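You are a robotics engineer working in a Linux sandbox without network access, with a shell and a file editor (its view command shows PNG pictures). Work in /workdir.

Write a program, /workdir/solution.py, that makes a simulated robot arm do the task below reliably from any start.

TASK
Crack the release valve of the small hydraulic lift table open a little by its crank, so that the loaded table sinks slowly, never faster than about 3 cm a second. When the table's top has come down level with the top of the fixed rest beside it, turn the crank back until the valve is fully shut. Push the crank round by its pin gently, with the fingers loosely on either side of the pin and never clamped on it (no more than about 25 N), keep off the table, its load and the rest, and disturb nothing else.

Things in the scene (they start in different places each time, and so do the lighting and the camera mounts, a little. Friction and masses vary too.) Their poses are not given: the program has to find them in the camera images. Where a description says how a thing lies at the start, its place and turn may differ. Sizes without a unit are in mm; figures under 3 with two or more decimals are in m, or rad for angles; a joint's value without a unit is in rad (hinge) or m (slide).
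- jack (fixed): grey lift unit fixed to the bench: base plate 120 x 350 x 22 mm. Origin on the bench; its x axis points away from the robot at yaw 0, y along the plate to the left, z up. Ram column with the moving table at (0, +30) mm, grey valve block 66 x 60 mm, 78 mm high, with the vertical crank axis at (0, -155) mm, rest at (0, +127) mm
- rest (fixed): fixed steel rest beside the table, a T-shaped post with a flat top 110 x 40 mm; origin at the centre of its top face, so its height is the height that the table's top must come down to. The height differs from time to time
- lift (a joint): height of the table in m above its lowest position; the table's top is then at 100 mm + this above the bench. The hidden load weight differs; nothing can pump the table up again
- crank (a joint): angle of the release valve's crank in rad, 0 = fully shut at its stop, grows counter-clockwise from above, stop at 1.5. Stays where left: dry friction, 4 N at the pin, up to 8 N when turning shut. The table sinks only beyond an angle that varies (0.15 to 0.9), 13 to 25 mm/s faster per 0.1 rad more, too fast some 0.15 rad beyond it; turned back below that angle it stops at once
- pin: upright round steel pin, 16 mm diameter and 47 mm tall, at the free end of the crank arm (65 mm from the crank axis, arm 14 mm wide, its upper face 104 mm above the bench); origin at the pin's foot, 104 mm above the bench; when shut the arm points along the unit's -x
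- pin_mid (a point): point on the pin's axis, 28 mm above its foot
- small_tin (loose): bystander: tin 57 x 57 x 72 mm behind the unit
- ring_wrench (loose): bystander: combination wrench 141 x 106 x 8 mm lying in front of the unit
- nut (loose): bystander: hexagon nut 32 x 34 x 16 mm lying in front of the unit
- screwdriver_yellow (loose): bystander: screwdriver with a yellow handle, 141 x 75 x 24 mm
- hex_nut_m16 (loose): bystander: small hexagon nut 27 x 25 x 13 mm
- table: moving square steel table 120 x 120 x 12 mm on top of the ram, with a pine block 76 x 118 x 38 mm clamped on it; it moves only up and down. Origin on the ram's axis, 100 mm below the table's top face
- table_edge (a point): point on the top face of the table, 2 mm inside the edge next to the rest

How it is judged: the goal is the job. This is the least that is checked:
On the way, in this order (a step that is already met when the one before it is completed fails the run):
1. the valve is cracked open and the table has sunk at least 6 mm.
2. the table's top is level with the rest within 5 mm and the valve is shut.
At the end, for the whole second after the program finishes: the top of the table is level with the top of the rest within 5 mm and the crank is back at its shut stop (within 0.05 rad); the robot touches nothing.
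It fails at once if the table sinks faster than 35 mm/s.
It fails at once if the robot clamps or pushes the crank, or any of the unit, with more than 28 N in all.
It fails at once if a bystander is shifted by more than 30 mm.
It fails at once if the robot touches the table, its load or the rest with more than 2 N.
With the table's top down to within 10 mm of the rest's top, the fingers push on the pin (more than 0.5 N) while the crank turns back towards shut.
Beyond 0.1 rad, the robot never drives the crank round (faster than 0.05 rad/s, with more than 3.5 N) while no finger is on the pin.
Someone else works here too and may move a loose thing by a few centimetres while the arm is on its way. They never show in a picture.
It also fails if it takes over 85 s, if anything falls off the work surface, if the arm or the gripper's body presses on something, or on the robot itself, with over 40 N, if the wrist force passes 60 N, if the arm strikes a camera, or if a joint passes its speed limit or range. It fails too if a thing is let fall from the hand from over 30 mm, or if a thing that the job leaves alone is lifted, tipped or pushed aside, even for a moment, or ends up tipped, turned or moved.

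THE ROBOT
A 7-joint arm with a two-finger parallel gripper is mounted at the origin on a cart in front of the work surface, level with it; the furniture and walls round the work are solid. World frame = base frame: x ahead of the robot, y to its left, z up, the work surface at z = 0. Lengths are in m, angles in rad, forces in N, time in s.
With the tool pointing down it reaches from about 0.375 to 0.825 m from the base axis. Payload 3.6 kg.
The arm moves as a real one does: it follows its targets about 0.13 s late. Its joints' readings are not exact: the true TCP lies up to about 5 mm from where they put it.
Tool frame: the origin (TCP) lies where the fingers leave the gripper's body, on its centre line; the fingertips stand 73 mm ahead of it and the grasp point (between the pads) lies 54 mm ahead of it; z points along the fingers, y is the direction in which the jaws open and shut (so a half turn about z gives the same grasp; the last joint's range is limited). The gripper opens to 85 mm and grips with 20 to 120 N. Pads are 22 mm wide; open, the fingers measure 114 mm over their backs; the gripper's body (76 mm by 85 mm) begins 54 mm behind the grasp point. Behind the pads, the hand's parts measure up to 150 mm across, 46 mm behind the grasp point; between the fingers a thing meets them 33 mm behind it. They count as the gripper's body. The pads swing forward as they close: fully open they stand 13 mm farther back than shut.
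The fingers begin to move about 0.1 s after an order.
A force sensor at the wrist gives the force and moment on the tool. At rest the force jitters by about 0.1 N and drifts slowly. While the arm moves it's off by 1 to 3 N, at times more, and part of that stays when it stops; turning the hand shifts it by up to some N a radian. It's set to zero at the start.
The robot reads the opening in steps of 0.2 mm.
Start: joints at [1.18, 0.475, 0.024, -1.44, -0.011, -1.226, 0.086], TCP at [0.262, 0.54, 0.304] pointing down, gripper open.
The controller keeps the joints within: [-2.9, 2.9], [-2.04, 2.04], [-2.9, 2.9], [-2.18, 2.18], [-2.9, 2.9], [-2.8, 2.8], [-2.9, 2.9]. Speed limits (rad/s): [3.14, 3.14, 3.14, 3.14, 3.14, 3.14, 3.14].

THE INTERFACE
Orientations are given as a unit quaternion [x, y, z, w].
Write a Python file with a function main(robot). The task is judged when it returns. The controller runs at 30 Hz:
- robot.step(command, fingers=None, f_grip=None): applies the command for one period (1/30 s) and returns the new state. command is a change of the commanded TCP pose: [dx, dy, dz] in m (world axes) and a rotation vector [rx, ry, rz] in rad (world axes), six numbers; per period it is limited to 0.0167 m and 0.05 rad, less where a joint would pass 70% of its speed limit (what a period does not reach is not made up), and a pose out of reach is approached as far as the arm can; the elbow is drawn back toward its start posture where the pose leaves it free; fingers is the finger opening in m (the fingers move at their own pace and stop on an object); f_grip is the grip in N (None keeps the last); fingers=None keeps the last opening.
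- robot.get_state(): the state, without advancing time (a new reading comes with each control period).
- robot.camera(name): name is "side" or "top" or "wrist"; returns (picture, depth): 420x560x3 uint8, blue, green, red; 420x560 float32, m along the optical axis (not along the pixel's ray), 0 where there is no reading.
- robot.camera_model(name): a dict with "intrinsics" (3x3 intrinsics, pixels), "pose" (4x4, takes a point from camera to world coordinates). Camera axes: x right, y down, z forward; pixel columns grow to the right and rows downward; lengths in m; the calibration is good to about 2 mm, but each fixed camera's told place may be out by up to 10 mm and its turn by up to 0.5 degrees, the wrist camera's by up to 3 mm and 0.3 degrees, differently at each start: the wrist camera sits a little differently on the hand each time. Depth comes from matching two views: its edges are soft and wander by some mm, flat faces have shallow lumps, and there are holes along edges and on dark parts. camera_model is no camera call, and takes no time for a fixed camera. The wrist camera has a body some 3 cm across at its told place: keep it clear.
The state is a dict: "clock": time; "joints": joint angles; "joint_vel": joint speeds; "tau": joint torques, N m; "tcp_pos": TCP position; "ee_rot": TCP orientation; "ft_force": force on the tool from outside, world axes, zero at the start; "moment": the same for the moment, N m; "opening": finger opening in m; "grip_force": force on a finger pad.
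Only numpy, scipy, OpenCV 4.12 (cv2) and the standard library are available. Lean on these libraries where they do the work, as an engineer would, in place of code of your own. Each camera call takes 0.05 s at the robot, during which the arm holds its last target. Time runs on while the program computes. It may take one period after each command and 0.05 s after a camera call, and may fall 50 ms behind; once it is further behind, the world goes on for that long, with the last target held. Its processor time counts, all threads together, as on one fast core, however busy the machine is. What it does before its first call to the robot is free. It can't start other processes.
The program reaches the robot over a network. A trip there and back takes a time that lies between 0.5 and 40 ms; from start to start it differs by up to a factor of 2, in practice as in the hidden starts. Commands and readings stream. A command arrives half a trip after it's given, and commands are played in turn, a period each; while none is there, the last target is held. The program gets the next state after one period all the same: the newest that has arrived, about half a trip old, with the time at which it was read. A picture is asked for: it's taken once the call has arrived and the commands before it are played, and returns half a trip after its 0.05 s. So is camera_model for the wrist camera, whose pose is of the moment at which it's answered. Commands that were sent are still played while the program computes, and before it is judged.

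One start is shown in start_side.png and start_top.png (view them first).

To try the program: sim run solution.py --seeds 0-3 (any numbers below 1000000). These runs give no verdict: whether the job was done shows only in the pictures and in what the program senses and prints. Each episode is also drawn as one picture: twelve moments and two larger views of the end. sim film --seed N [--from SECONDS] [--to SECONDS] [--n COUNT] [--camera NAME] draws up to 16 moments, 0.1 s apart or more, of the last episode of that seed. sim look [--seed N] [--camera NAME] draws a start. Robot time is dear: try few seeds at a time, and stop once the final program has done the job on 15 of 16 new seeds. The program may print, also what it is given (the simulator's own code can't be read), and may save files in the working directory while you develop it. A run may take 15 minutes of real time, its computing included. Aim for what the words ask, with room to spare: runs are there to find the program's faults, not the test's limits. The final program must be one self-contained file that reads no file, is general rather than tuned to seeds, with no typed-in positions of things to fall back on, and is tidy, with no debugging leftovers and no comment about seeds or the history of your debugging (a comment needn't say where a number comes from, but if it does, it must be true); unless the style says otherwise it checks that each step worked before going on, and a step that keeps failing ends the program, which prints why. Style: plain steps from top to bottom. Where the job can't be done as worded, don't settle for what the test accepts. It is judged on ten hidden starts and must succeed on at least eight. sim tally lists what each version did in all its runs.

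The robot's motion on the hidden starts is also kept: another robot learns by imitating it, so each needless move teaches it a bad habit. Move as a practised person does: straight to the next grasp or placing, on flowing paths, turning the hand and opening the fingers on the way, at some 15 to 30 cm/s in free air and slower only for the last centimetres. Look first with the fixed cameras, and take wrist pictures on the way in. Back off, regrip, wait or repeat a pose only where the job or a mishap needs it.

View /workdir/start_side.png

View /workdir/start_top.png

```bash
cd /workdir; ls -la; sim --help; sim run --help; sim film --help; sim look --help; nproc; python3 -c "import numpy,scipy,cv2;print(numpy.__version__,scipy.__version__,cv2.__version__)"; python3 -c "import matplotlib"
```

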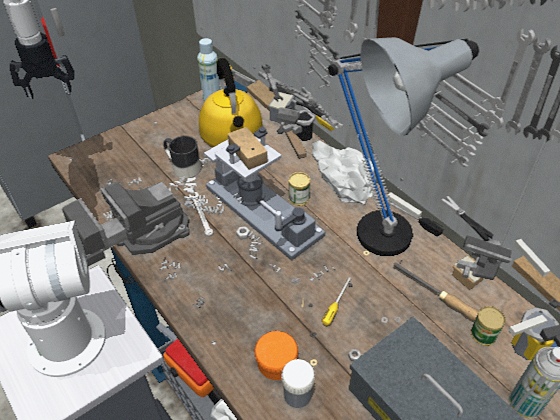

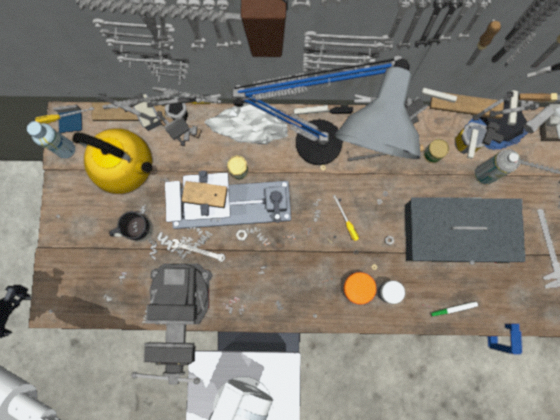

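```text
total 840
drwxr-xr-x  3 agent agent   4096 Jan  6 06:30 .
drwxr-xr-x 23 root  root    4096 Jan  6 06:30 ..
drwxr-xr-x  2 agent agent   4096 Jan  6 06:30 pics
-rw-r--r--  1 agent agent 456700 Jan  1  1970 start_side.png
-rw-r--r--  1 agent agent 386901 Jan  1  1970 start_top.png
usage: sim [-h] {run,look,film,tally} ...

positional arguments:
  {run,look,film,tally}

options:
  -h, --help            show this help message and exit
usage: sim run [-h] [--seeds SEEDS] [--film] program

positional arguments:
  program

options:
  -h, --help     show this help message and exit
  --seeds SEEDS
  --film
usage: sim film [-h] [--seed SEED] [--from START] [--to STOP] [--n N]
                [--camera CAMERA]

options:
  -h, --help       show this help message and exit
  --seed SEED
  --from START
  --to STOP
  --n N
  --camera CAMERA
usage: sim look [-h] [--seed SEED] [--camera CAMERA]

options:
  -h, --help       show this help message and exit
  --seed SEED
  --camera CAMERA
4
2.3.5 1.16.1 4.12.0
Traceback (most recent call last):
  File "<string>", line 1, in <module>
    import matplotlib
ModuleNotFoundError: No module named 'matplotlib'
```

```bash
cd /workdir; mkdir -p data; cat > cap.py <<'E'
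import numpy as np, pickle, time, os
def main(robot):
    d={}
    s=robot.get_state()
    d['state']=s
    for n in ('top','side','wrist'):
        d[n]=(robot.camera(n),robot.camera_model(n))
    print(s)
    for n in ('top','side','wrist'): print(n,d[n][1])
    k=len([f for f in os.listdir('data') if f.startswith('start')])
    pickle.dump(d,open('data/start%d_%d.pkl'%(k,os.getpid()),'wb'))
E
time sim run cap.py --seeds 0-5; ls data pics
```

```text
seed 0: ran (1.53 s)
  peaks (forces smoothed over 0.04 s; joint_speed as a share of its limit): {'wrist_N': 0.19, 'joint_speed': 0.0}
  printed:
    {'clock': 0.0, 'joints': array([ 1.17823209,  0.47920747,  0.02641931, -1.44377701, -0.00821342,
           -1.22519144,  0.08493544]), 'joint_vel': array([-1.16721017e-03, -1.01768592e-03, -1.02670658e-03,  6.73539771e-04,
            2.15482772e-04,  1.19266349e-03, -2.26807650e-05]), 'tau': array([-2.10450180e-01, -3.67953315e+01, -2.38066607e+00,  1.36475577e+01,
           -1.19449009e+00,  1.00472442e-01,  1.58398103e-02]), 'tcp_pos': array([0.26046019, 0.53955754, 0.30004822]), 'ee_rot': array([ 8.47249608e-01,  5.31180583e-01, -3.90774188e-03,  1.40860492e-04]), 'ft_force': array([0., 0., 0.]), 'moment': array([-0.00140202, -0.00090688, -0.00210886]), 'grip_force': 0.0, 'opening': 0.085314}
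    top {'intrinsics': array([[531.0350022 ,   0.        , 279.96320681],
           [  0.        , 531.0350022 , 205.91602498],
           [  0.        ,   0.        ,   1.        ]]), 'pose': array([[-2.22886836e-04, -9.88223628e-01,  1.53016377e-01,
             3.47282897e-01],
           [-9.99998551e-01, -3.79851391e-05, -1.70193760e-03,
            -8.47097916e-02],
           [ 1.68770730e-03, -1.53016534e-01, -9.88222188e-01,
             1.55230249e+00],
           [ 0.00000000e+00,  0.00000000e+00,  0.00000000e+00,
             1.00000000e+00]])}
    side {'intrinsics': array([[568.13425656,   0.        , 289.04412598],
           [  0.        , 568.13425656, 208.70309504],
           [  0.        ,   0.        ,   1.        ]]), 'pose': array([[ 0.76296295, -0.49116707,  0.42028852, -0.00719374],
           [-0.64612585, -0.5590781 ,  0.51957008, -0.79455986],
           [-0.0202216 , -0.667972  , -0.74391162,  1.10345467],
           [ 0.        ,  0.        ,  0.        ,  1.        ]])}
    wrist {'intrinsics': array([[382.80749152,   0.        , 280.53570174],
           [  0.        , 382.80749152, 216.15366637],
           [  0.        ,   0.        ,   1.        ]]), 'pose': array([[ 0.90027369, -0.41688672, -0.12535052,  0.29387457],
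           [-0.43530868, -0.8645558 , -0.25109683,  0.60132452],
           [-0.00369358,  0.28062204, -0.95981125,  0.37084323],
           [ 0.        ,  0.        ,  0.        ,  1.        ]])}
seed 1: ran (1.53 s)
  peaks (forces smoothed over 0.04 s; joint_speed as a share of its limit): {'wrist_N': 0.19, 'joint_speed': 0.0}
  printed:
    {'clock': 0.0, 'joints': array([ 1.17824112,  0.47921574,  0.02640672, -1.44378599, -0.00821087,
           -1.22516757,  0.0849176 ]), 'joint_vel': array([-0.00102921, -0.00066721,  0.00077378,  0.00148995,  0.00033394,
            0.00047633,  0.00024769]), 'tau': array([-2.08146828e-01, -3.67781923e+01, -2.37242667e+00,  1.36679599e+01,
           -1.17922277e+00,  1.07055068e-01,  1.55714576e-02]), 'tcp_pos': array([0.26046118, 0.53955919, 0.30004038]), 'ee_rot': array([ 8.47245683e-01,  5.31186870e-01, -3.90420878e-03,  1.40143128e-04]), 'ft_force': array([0., 0., 0.]), 'moment': array([ 0.00208104, -0.00476133,  0.00140869]), 'grip_force': 0.0, 'opening': 0.085314}
    top {'intrinsics': array([[531.0350022 ,   0.        , 279.96320681],
           [  0.        , 531.0350022 , 205.91602498],
           [  0.        ,   0.        ,   1.        ]]), 'pose': array([[-1.90128946e-02, -9.91189355e-01,  1.31080786e-01,
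             3.42112021e-01],
           [-9.99819041e-01,  1.87664599e-02, -3.11516866e-03,
            -9.38904489e-02],
           [ 6.27799690e-04, -1.31116294e-01, -9.91366795e-01,
             1.54464275e+00],
           [ 0.00000000e+00,  0.00000000e+00,  0.00000000e+00,
             1.00000000e+00]])}
    side {'intrinsics': array([[568.13425656,   0.        , 289.04412598],
           [  0.        , 568.13425656, 208.70309504],
           [  0.        ,   0.        ,   1.        ]]), 'pose': array([[ 0.77148264, -0.49054198,  0.40519515,  0.01050016],
           [-0.63620722, -0.58734643,  0.50026448, -0.78998406],
           [-0.00741081, -0.64373344, -0.76521392,  1.12713794],
           [ 0.        ,  0.        ,  0.        ,  1.        ]])}
    wrist {'intrinsics': array([[382.80749152,   0.        , 280.53570174],
           [  0.        , 382.80749152, 216.15366637],
           [  0.        ,   0.        ,   1.        ]]), 'pose': array([[ 0.90027369, -0.41688672, -0.12535052,  0.29387799],
           [-0.43530868, -0.8645558 , -0.25109683,  0.60132242],
           [-0.00369358,  0.28062204, -0.95981125,  0.37084344],
           [ 0.        ,  0.        ,  0.        ,  1.        ]])}
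seed 2: ran (1.54 s)
  peaks (forces smoothed over 0.04 s; joint_speed as a share of its limit): {'wrist_N': 0.19, 'joint_speed': 0.0}
  printed:
    {'clock': 0.0, 'joints': array([ 1.17825327,  0.47921605,  0.02641253, -1.44377785, -0.00822069,
           -1.22516033,  0.08492361]), 'joint_vel': array([ 3.64787628e-04, -2.90682964e-04,  3.20410921e-04, -1.44570892e-05,
            2.17445199e-04, -5.19471251e-06, -4.40287872e-05]), 'tau': array([-2.10759376e-01, -3.67939241e+01, -2.39804245e+00,  1.36473708e+01,
           -1.18979464e+00,  1.01635650e-01, -2.69886528e-03]), 'tcp_pos': array([0.26045608, 0.53956789, 0.30004343]), 'ee_rot': array([ 8.47241845e-01,  5.31193050e-01, -3.89617883e-03,  1.38261969e-04]), 'ft_force': array([0., 0., 0.]), 'moment': array([ 0.0005241 ,  0.00273428, -0.00148919]), 'grip_force': 0.0, 'opening': 0.085314}
    top {'intrinsics': array([[531.0350022 ,   0.        , 279.96320681],
           [  0.        , 531.0350022 , 205.91602498],
           [  0.        ,   0.        ,   1.        ]]), 'pose': array([[-0.02977076, -0.98801514,  0.15145887,  0.33189051],
           [-0.99952281,  0.03067472,  0.00363488, -0.10332794],
           [-0.00823728, -0.15127838, -0.98845688,  1.57798072],
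           [ 0.        ,  0.        ,  0.        ,  1.        ]])}
    side {'intrinsics': array([[568.13425656,   0.        , 289.04412598],
           [  0.        , 568.13425656, 208.70309504],
           [  0.        ,   0.        ,   1.        ]]), 'pose': array([[ 0.77887064, -0.46756142,  0.41802733,  0.01668583],
           [-0.62705515, -0.56698073,  0.53416729, -0.79257252],
           [-0.01274258, -0.67817341, -0.73479144,  1.12293249],
           [ 0.        ,  0.        ,  0.        ,  1.        ]])}
    wrist {'intrinsics': array([[382.80749152,   0.        , 280.53570174],
           [  0.        , 382.80749152, 216.15366637],
           [  0.        ,   0.        ,   1.        ]]), 'pose': array([[ 0.90027616, -0.4168805 , -0.12535345,  0.29387863],
           [-0.43530355, -0.86455682, -0.25110222,  0.60132396],
           [-0.00369556,  0.28062814, -0.95980945,  0.37083942],
           [ 0.        ,  0.        ,  0.        ,  1.        ]])}
seed 3: ran (1.52 s)
  peaks (forces smoothed over 0.04 s; joint_speed as a share of its limit): {'wrist_N': 0.19, 'joint_speed': 0.0}
  printed:
    {'clock': 0.0, 'joints': array([ 1.17824451,  0.47921443,  0.02640351, -1.44377888, -0.00819873,
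           -1.22517233,  0.08492646]), 'joint_vel': array([-0.00012782, -0.00010443, -0.00043138,  0.00020527, -0.00023977,
           -0.00081421, -0.0001671 ]), 'tau': array([-1.93358695e-01, -3.67866051e+01, -2.38909430e+00,  1.36317184e+01,
           -1.19024023e+00,  1.11583630e-01,  1.91484667e-02]), 'tcp_pos': array([0.26045861, 0.53956132, 0.30004334]), 'ee_rot': array([ 8.47249006e-01,  5.31181560e-01, -3.90572686e-03,  1.35122531e-04]), 'ft_force': array([0., 0., 0.]), 'moment': array([-0.00138502, -0.00192543, -0.00294432]), 'grip_force': 0.0, 'opening': 0.085314}
    top {'intrinsics': array([[531.0350022 ,   0.        , 279.96320681],
           [  0.        , 531.0350022 , 205.91602498],
           [  0.        ,   0.        ,   1.        ]]), 'pose': array([[-1.22427679e-02, -9.90417706e-01,  1.37560465e-01,
             3.46675384e-01],
           [-9.99923687e-01,  1.23538459e-02, -4.62777204e-05,
            -1.03505041e-01],
           [-1.65356651e-03, -1.37550534e-01, -9.90493370e-01,
             1.57205379e+00],
           [ 0.00000000e+00,  0.00000000e+00,  0.00000000e+00,
             1.00000000e+00]])}
    side {'intrinsics': array([[568.13425656,   0.        , 289.04412598],
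           [  0.        , 568.13425656, 208.70309504],
           [  0.        ,   0.        ,   1.        ]]), 'pose': array([[ 0.79044518, -0.44246443,  0.42358192, -0.00766907],
           [-0.61202652, -0.59861796,  0.51679791, -0.79324316],
           [ 0.02489906, -0.66774378, -0.74397465,  1.12032757],
           [ 0.        ,  0.        ,  0.        ,  1.        ]])}
    wrist {'intrinsics': array([[382.80749152,   0.        , 280.53570174],
           [  0.        , 382.80749152, 216.15366637],
           [  0.        ,   0.        ,   1.        ]]), 'pose': array([[ 0.90027369, -0.41688672, -0.12535052,  0.29387632],
           [-0.43530868, -0.8645558 , -0.25109683,  0.60132298],
           [-0.00369358,  0.28062204, -0.95981125,  0.37084341],
           [ 0.        ,  0.        ,  0.        ,  1.        ]])}
seed 4: ran (1.53 s)
  peaks (forces smoothed over 0.04 s; joint_speed as a share of its limit): {'wrist_N': 0.19, 'joint_speed': 0.0}
  printed:
    {'clock': 0.0, 'joints': array([ 1.17824324,  0.47921612,  0.02640998, -1.44377164, -0.00820899,
           -1.22517294,  0.08490687]), 'joint_vel': array([-0.00049635, -0.00104592, -0.00067839,  0.00089611,  0.00012218,
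           -0.00042904, -0.00016954]), 'tau': array([-2.04608703e-01, -3.68077949e+01, -2.39535749e+00,  1.36505139e+01,
           -1.19803703e+00,  1.24198962e-01, -6.85081661e-03]), 'tcp_pos': array([0.26045978, 0.53956464, 0.30004523]), 'ee_rot': array([ 8.47241716e-01,  5.31193217e-01, -3.90172921e-03,  1.36241762e-04]), 'ft_force': array([0., 0., 0.]), 'moment': array([ 0.00546884, -0.00392795,  0.0058729 ]), 'grip_force': 0.0, 'opening': 0.085314}
    top {'intrinsics': array([[531.0350022 ,   0.        , 279.96320681],
           [  0.        , 531.0350022 , 205.91602498],
           [  0.        ,   0.        ,   1.        ]]), 'pose': array([[-0.03527232, -0.98735036,  0.1545805 ,  0.34512238],
           [-0.99937425,  0.03443905, -0.00806592, -0.09626447],
           [ 0.00264029, -0.15476828, -0.98794727,  1.53949223],
           [ 0.        ,  0.        ,  0.        ,  1.        ]])}
    side {'intrinsics': array([[568.13425656,   0.        , 289.04412598],
           [  0.        , 568.13425656, 208.70309504],
           [  0.        ,   0.        ,   1.        ]]), 'pose': array([[ 7.74832207e-01, -4.67531132e-01,  4.25499344e-01,
            -6.67542011e-04],
           [-6.32076245e-01, -5.84361259e-01,  5.08921939e-01,
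            -7.90090872e-01],
           [ 1.07084821e-02, -6.63277137e-01, -7.48297246e-01,
             1.12781166e+00],
           [ 0.00000000e+00,  0.00000000e+00,  0.00000000e+00,
             1.00000000e+00]])}
    wrist {'intrinsics': array([[382.80749152,   0.        , 280.53570174],
           [  0.        , 382.80749152, 216.15366637],
           [  0.        ,   0.        ,   1.        ]]), 'pose': array([[ 0.90027516, -0.41688261, -0.1253536 ,  0.29387588],
           [-0.43530562, -0.86455577, -0.25110225,  0.60132304],
           [-0.00369501,  0.28062824, -0.95980943,  0.37083952],
           [ 0.        ,  0.        ,  0.        ,  1.        ]])}
seed 5: ran (1.54 s)
  peaks (forces smoothed over 0.04 s; joint_speed as a share of its limit): {'wrist_N': 0.19, 'joint_speed': 0.0}
  printed:
    {'clock': 0.0, 'joints': array([ 1.17824519,  0.47920655,  0.02640763, -1.44379264, -0.00820728,
           -1.22518428,  0.08490414]), 'joint_vel': array([-6.86374607e-04, -1.46338230e-03,  4.18362510e-05,  6.58828395e-04,
            1.76211605e-04, -1.43024254e-03, -7.16695876e-04]), 'tau': array([-1.97460016e-01, -3.68119577e+01, -2.37964921e+00,  1.36238294e+01,
           -1.20112983e+00,  9.73791758e-02,  2.28340288e-02]), 'tcp_pos': array([0.26045521, 0.53955415, 0.30004322]), 'ee_rot': array([ 8.47241083e-01,  5.31194156e-01, -3.91094439e-03,  1.42951147e-04]), 'ft_force': array([0., 0., 0.]), 'moment': array([-0.00046218,  0.00123711,  0.0019831 ]), 'grip_force': 0.0, 'opening': 0.085314}
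    top {'intrinsics': array([[531.0350022 ,   0.        , 279.96320681],
           [  0.        , 531.0350022 , 205.91602498],
           [  0.        ,   0.        ,   1.        ]]), 'pose': array([[-2.23917248e-02, -9.86754207e-01,  1.60669677e-01,
             3.20798158e-01],
           [-9.99749025e-01,  2.19872830e-02, -4.29490494e-03,
            -9.68046848e-02],
           [ 7.05325849e-04, -1.60725524e-01, -9.86998890e-01,
             1.57067569e+00],
           [ 0.00000000e+00,  0.00000000e+00,  0.00000000e+00,
             1.00000000e+00]])}
    side {'intrinsics': array([[568.13425656,   0.        , 289.04412598],
           [  0.        , 568.13425656, 208.70309504],
           [  0.        ,   0.        ,   1.        ]]), 'pose': array([[ 0.79597548, -0.45721199,  0.39671177,  0.01925535],
           [-0.60513752, -0.58454273,  0.54047977, -0.80057016],
           [-0.01521885, -0.67027382, -0.74195781,  1.1152377 ],
           [ 0.        ,  0.        ,  0.        ,  1.        ]])}
    wrist {'intrinsics': array([[382.80749152,   0.        , 280.53570174],
           [  0.        , 382.80749152, 216.15366637],
           [  0.        ,   0.        ,   1.        ]]), 'pose': array([[ 0.90027516, -0.41688261, -0.1253536 ,  0.29387759],
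           [-0.43530562, -0.86455577, -0.25110225,  0.60132434],
           [-0.00369501,  0.28062824, -0.95980943,  0.37083926],
           [ 0.        ,  0.        ,  0.        ,  1.        ]])}
6 run
data:
start0_881.pkl
start1_878.pkl
start2_877.pkl
start3_879.pkl
start4_913.pkl
start5_916.pkl

pics:

real	0m49.678s
user	0m0.040s
sys	0m0.004s
```

```bash
cd /workdir; cat > v.py <<'E'
import numpy as np,pickle,glob,cv2
def cloud(d,m):
    K=m['intrinsics'];T=m['pose']
    v,u=np.mgrid[:d.shape[0],:d.shape[1]]
    p=np.stack([(u-K[0,2])/K[0,0]*d,(v-K[1,2])/K[1,1]*d,d],-1)
    return p@T[:3,:3].T+T[:3,3]
def proj(p,m):
    T=m['pose'];c=(np.array(p)-T[:3,3])@T[:3,:3];q=c@m['intrinsics'].T;return q[...,:2]/q[...,2:]
def hcol(z,ok,lo=-.01,hi=.27):
    c=cv2.applyColorMap(np.clip((z-lo)/(hi-lo)*255,0,255).astype(np.uint8),cv2.COLORMAP_TURBO);c[~ok]=0;return c
if __name__=='__main__':
  for cam in('top','side'):
    rows=[]
    for f in sorted(glob.glob('data/start*')):
        D=pickle.load(open(f,'rb'));(im,d),m=D[cam]
        P=cloud(d,m);c=hcol(P[...,2],d>0)
        u,v=proj([.58,.05,.08],m).astype(int)
        r=[cv2.resize(a[v-70:v+70,u-100:u+100],None,fx=2.4,fy=2.4,interpolation=cv2.INTER_CUBIC) for a in(im,c)]
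        rows.append(np.hstack(r))
    cv2.imwrite('pics/%s.png'%cam,np.vstack([np.hstack(rows[i:i+2]) for i in (0,2,4)]))
E
python3 v.py
```

View /workdir/pics/top.png

View /workdir/pics/side.png

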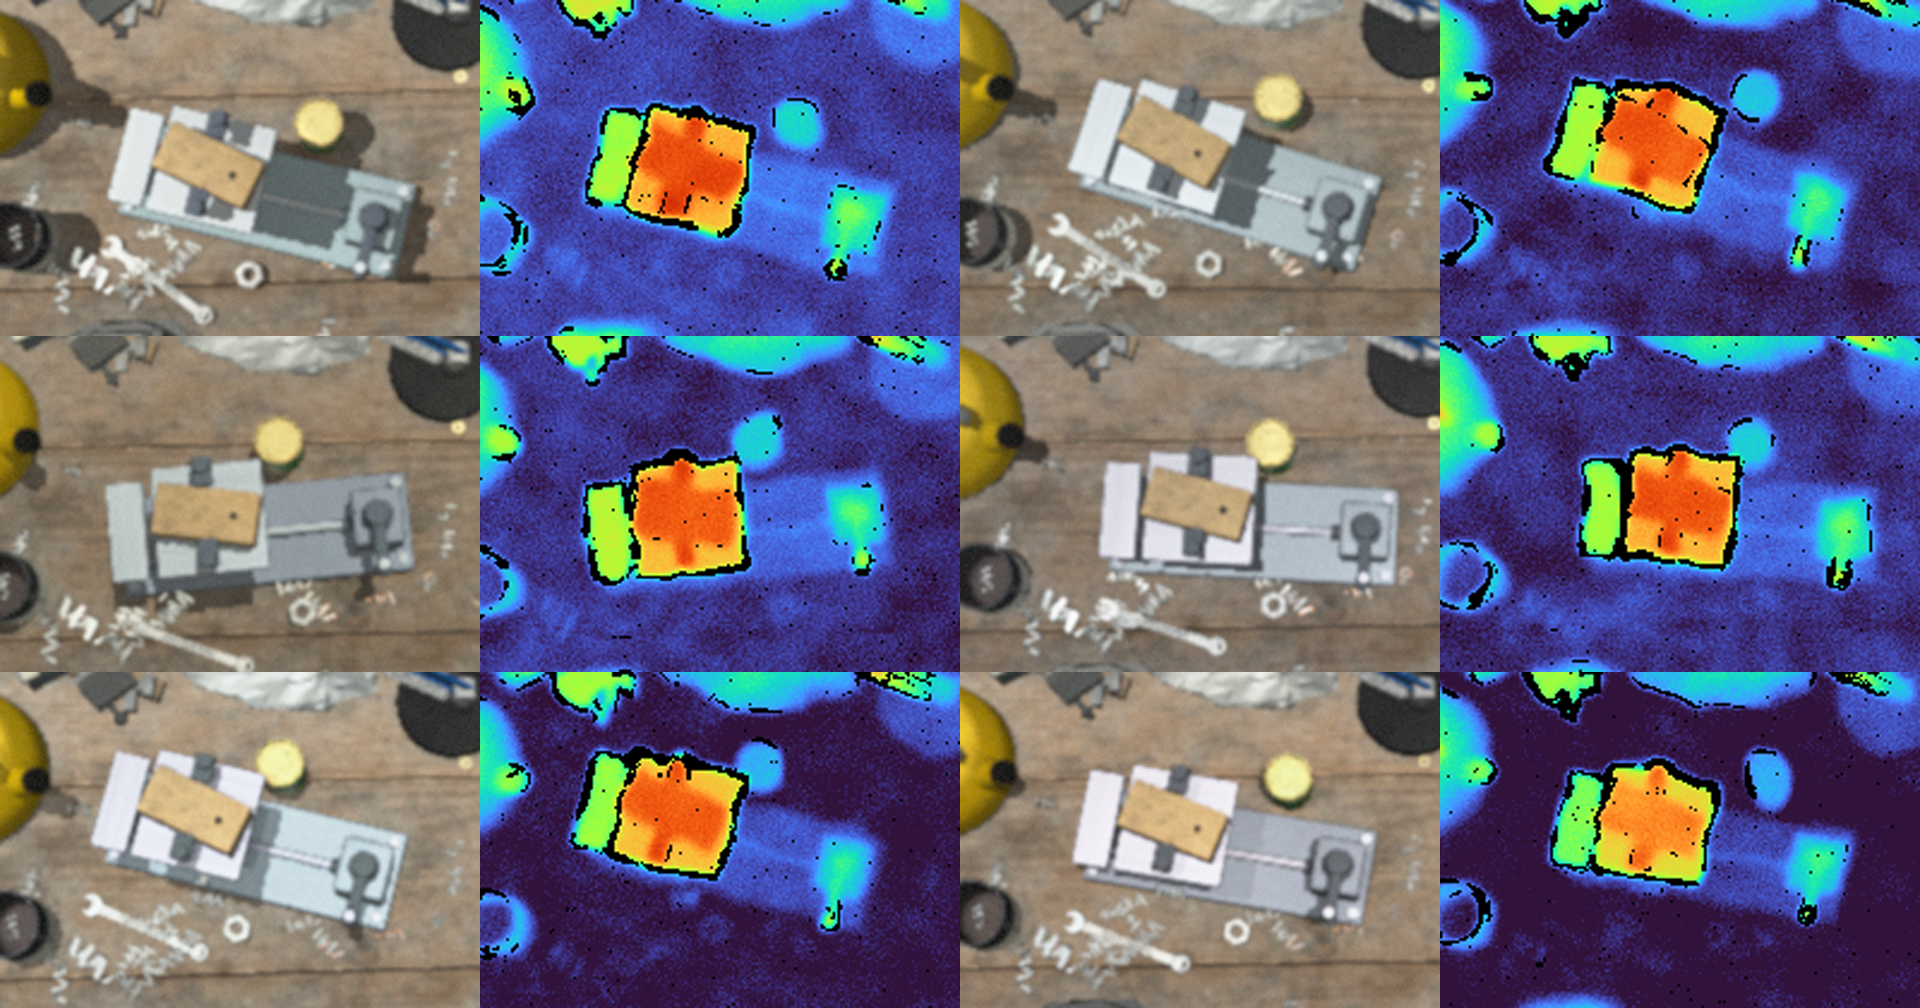

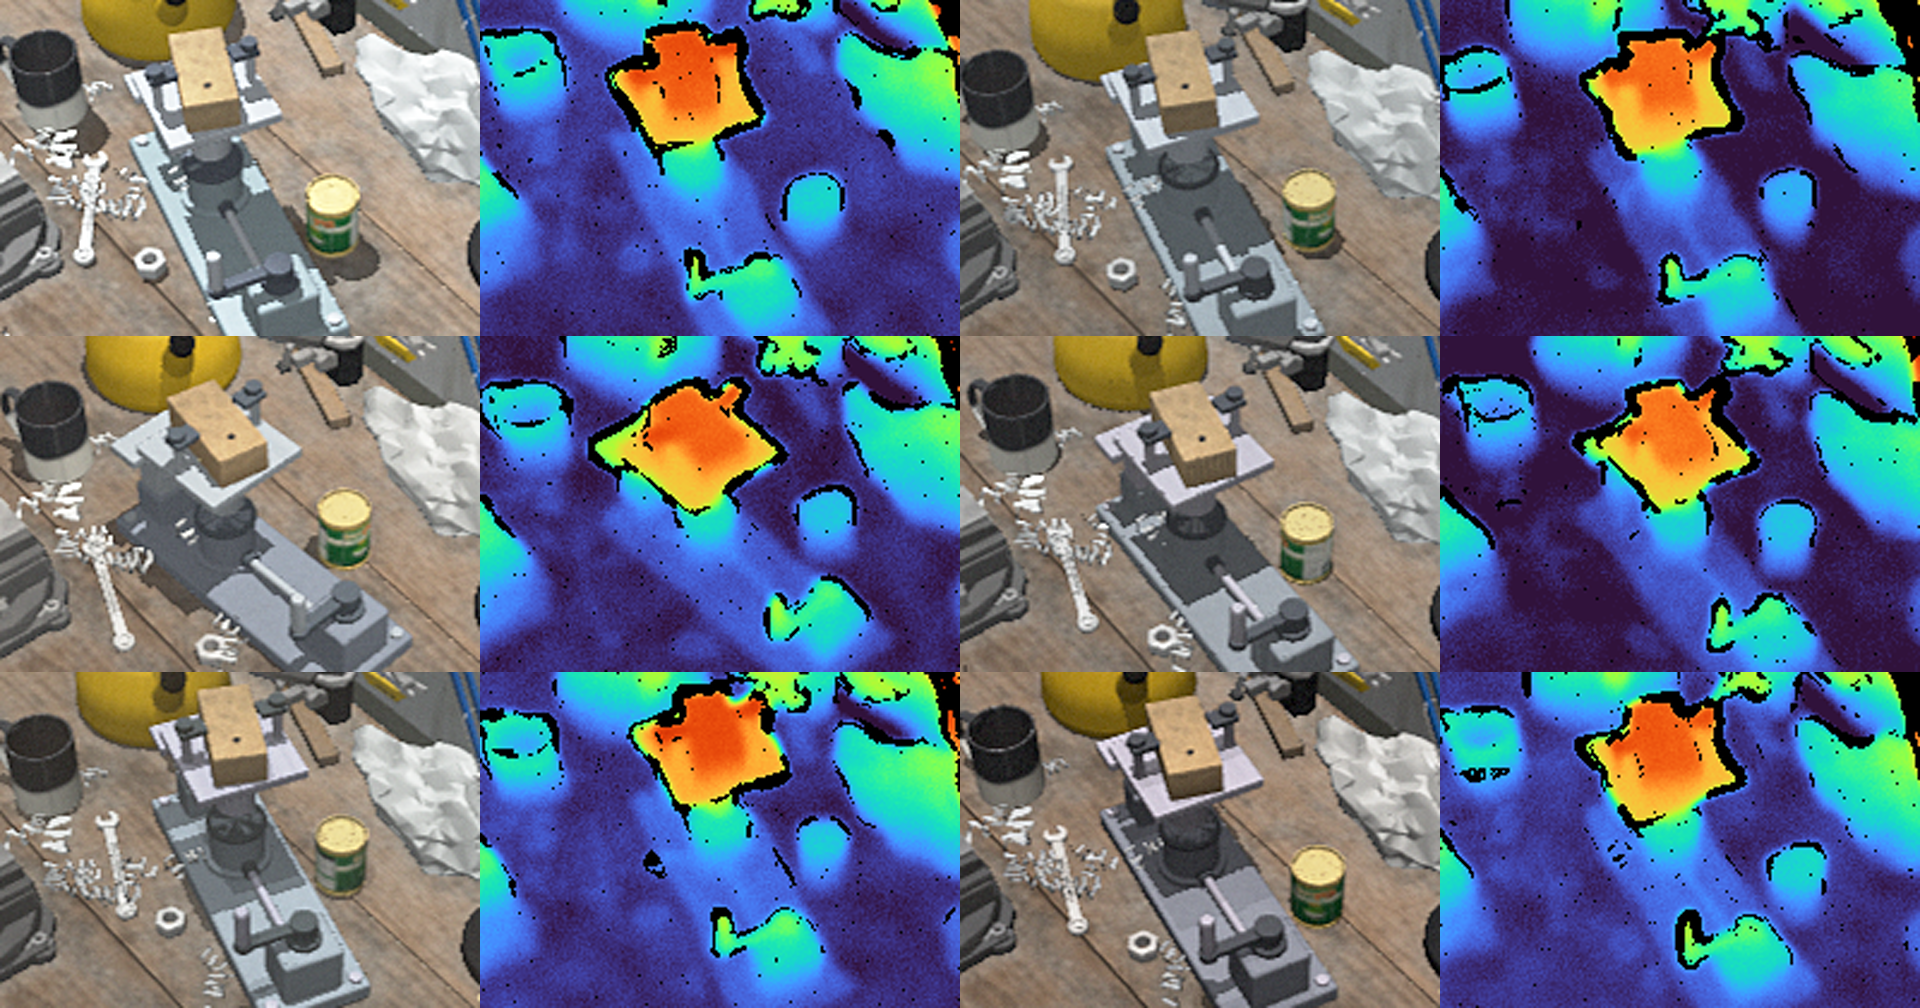

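```bash
cd /workdir; cat > co.py <<'E'
import numpy as np,pickle,glob,cv2,time
from scipy import ndimage
from v import *
CELL=.004
X0,Y0,NX,NY=.2,-.6,200,300
def hmap(P,ok):
    p=P[ok]; i=((p[:,0]-X0)/CELL+.5).astype(int); j=((p[:,1]-Y0)/CELL+.5).astype(int)
    k=(i>=0)&(i<NX)&(j>=0)&(j<NY)
    H=np.full((NX,NY),-1,np.float32); np.maximum.at(H,(i[k],j[k]),p[k,2].astype(np.float32))
    idx=ndimage.distance_transform_edt(H<-.5,return_distances=False,return_indices=True)
    return H[tuple(idx)]
def find(H):
    H=np.clip(H-np.median(H),0,.12)
    g=np.arange(-52,53)*CELL; gx,gy=np.meshgrid(g,g,indexing='ij')
    best=None
    for yaw in np.radians(np.arange(-60,61,2)):
        x=np.cos(yaw)*gx+np.sin(yaw)*gy; y=-np.sin(yaw)*gx+np.cos(yaw)*gy
        box=lambda cx,cy,a,b:(abs(x-cx)<=a/2)&(abs(y-cy)<=b/2)
        T=np.zeros_like(gx,np.float32)
        T[box(0,0,.12,.35)]=.022;T[box(0,-.155,.066,.06)]=.078;T[box(-.03,-.155,.085,.016)]=.104
        T[box(0,.03,.12,.12)|box(0,.127,.11,.04)]=.12
        M=box(0,-.015,.16,.38).astype(np.float32)
        S=cv2.matchTemplate(H,T,cv2.TM_SQDIFF,mask=M)/M.sum()
        v,_,(j,i),_=cv2.minMaxLoc(S)
        if best is None or v<best[0]: best=(v,X0+(i+52)*CELL,Y0+(j+52)*CELL,yaw)
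    return best
if __name__=='__main__':
  for f in sorted(glob.glob('data/start*')):
    D=pickle.load(open(f,'rb'));(im,d),m=D['top'];t=time.time()
    P=cloud(d,m);H=hmap(P,d>0);b=find(H);print(f,np.sqrt(b[0]),b[1:3],np.degrees(b[3]),np.median(H),time.time()-t)
  (im,d),m=D['side'];P2=cloud(d,m)
  c=hcol(H[::-1,::-1],np.ones(H.shape,bool),0,.7);c=cv2.resize(c,None,fx=4,fy=4,interpolation=0)
  for x in np.arange(.2,1,.1):
    for y in np.arange(-.6,.6,.1):
        i=int(round((x-X0)/CELL));j=int(round((y-Y0)/CELL))
        cv2.putText(c,'%.2f'%H[max(i-12,0):i+12,max(j-12,0):j+12].max(),((NY-1-j)*4-15,(NX-1-i)*4),0,.45,(255,255,255))
  cv2.imwrite('pics/h.png',c)
E
python3 co.py
```

View /workdir/pics/h.png

```text
data/start0_881.pkl 0.031355719999820585 (0.56, 0.04800000000000004) -16.0 0.015342198 1.9990873336791992
data/start1_878.pkl 0.03168179363618041 (0.5920000000000001, 0.04400000000000004) -16.0 0.0057265065 2.182008743286133
data/start2_877.pkl 0.031425821515893834 (0.56, 0.052000000000000046) 4.0 0.009389095 1.5553176403045654
data/start3_879.pkl 0.03125775136777186 (0.5680000000000001, 0.016000000000000014) -6.000000000000001 0.009274762 2.017674684524536
data/start4_913.pkl 0.03273474031326459 (0.5960000000000001, 0.06000000000000005) -16.0 -0.0004785593 1.4196476936340332
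data/start5_916.pkl 0.03221604327268338 (0.5880000000000001, 0.04400000000000004) -10.0 -0.0053191604 1.3882381916046143
```

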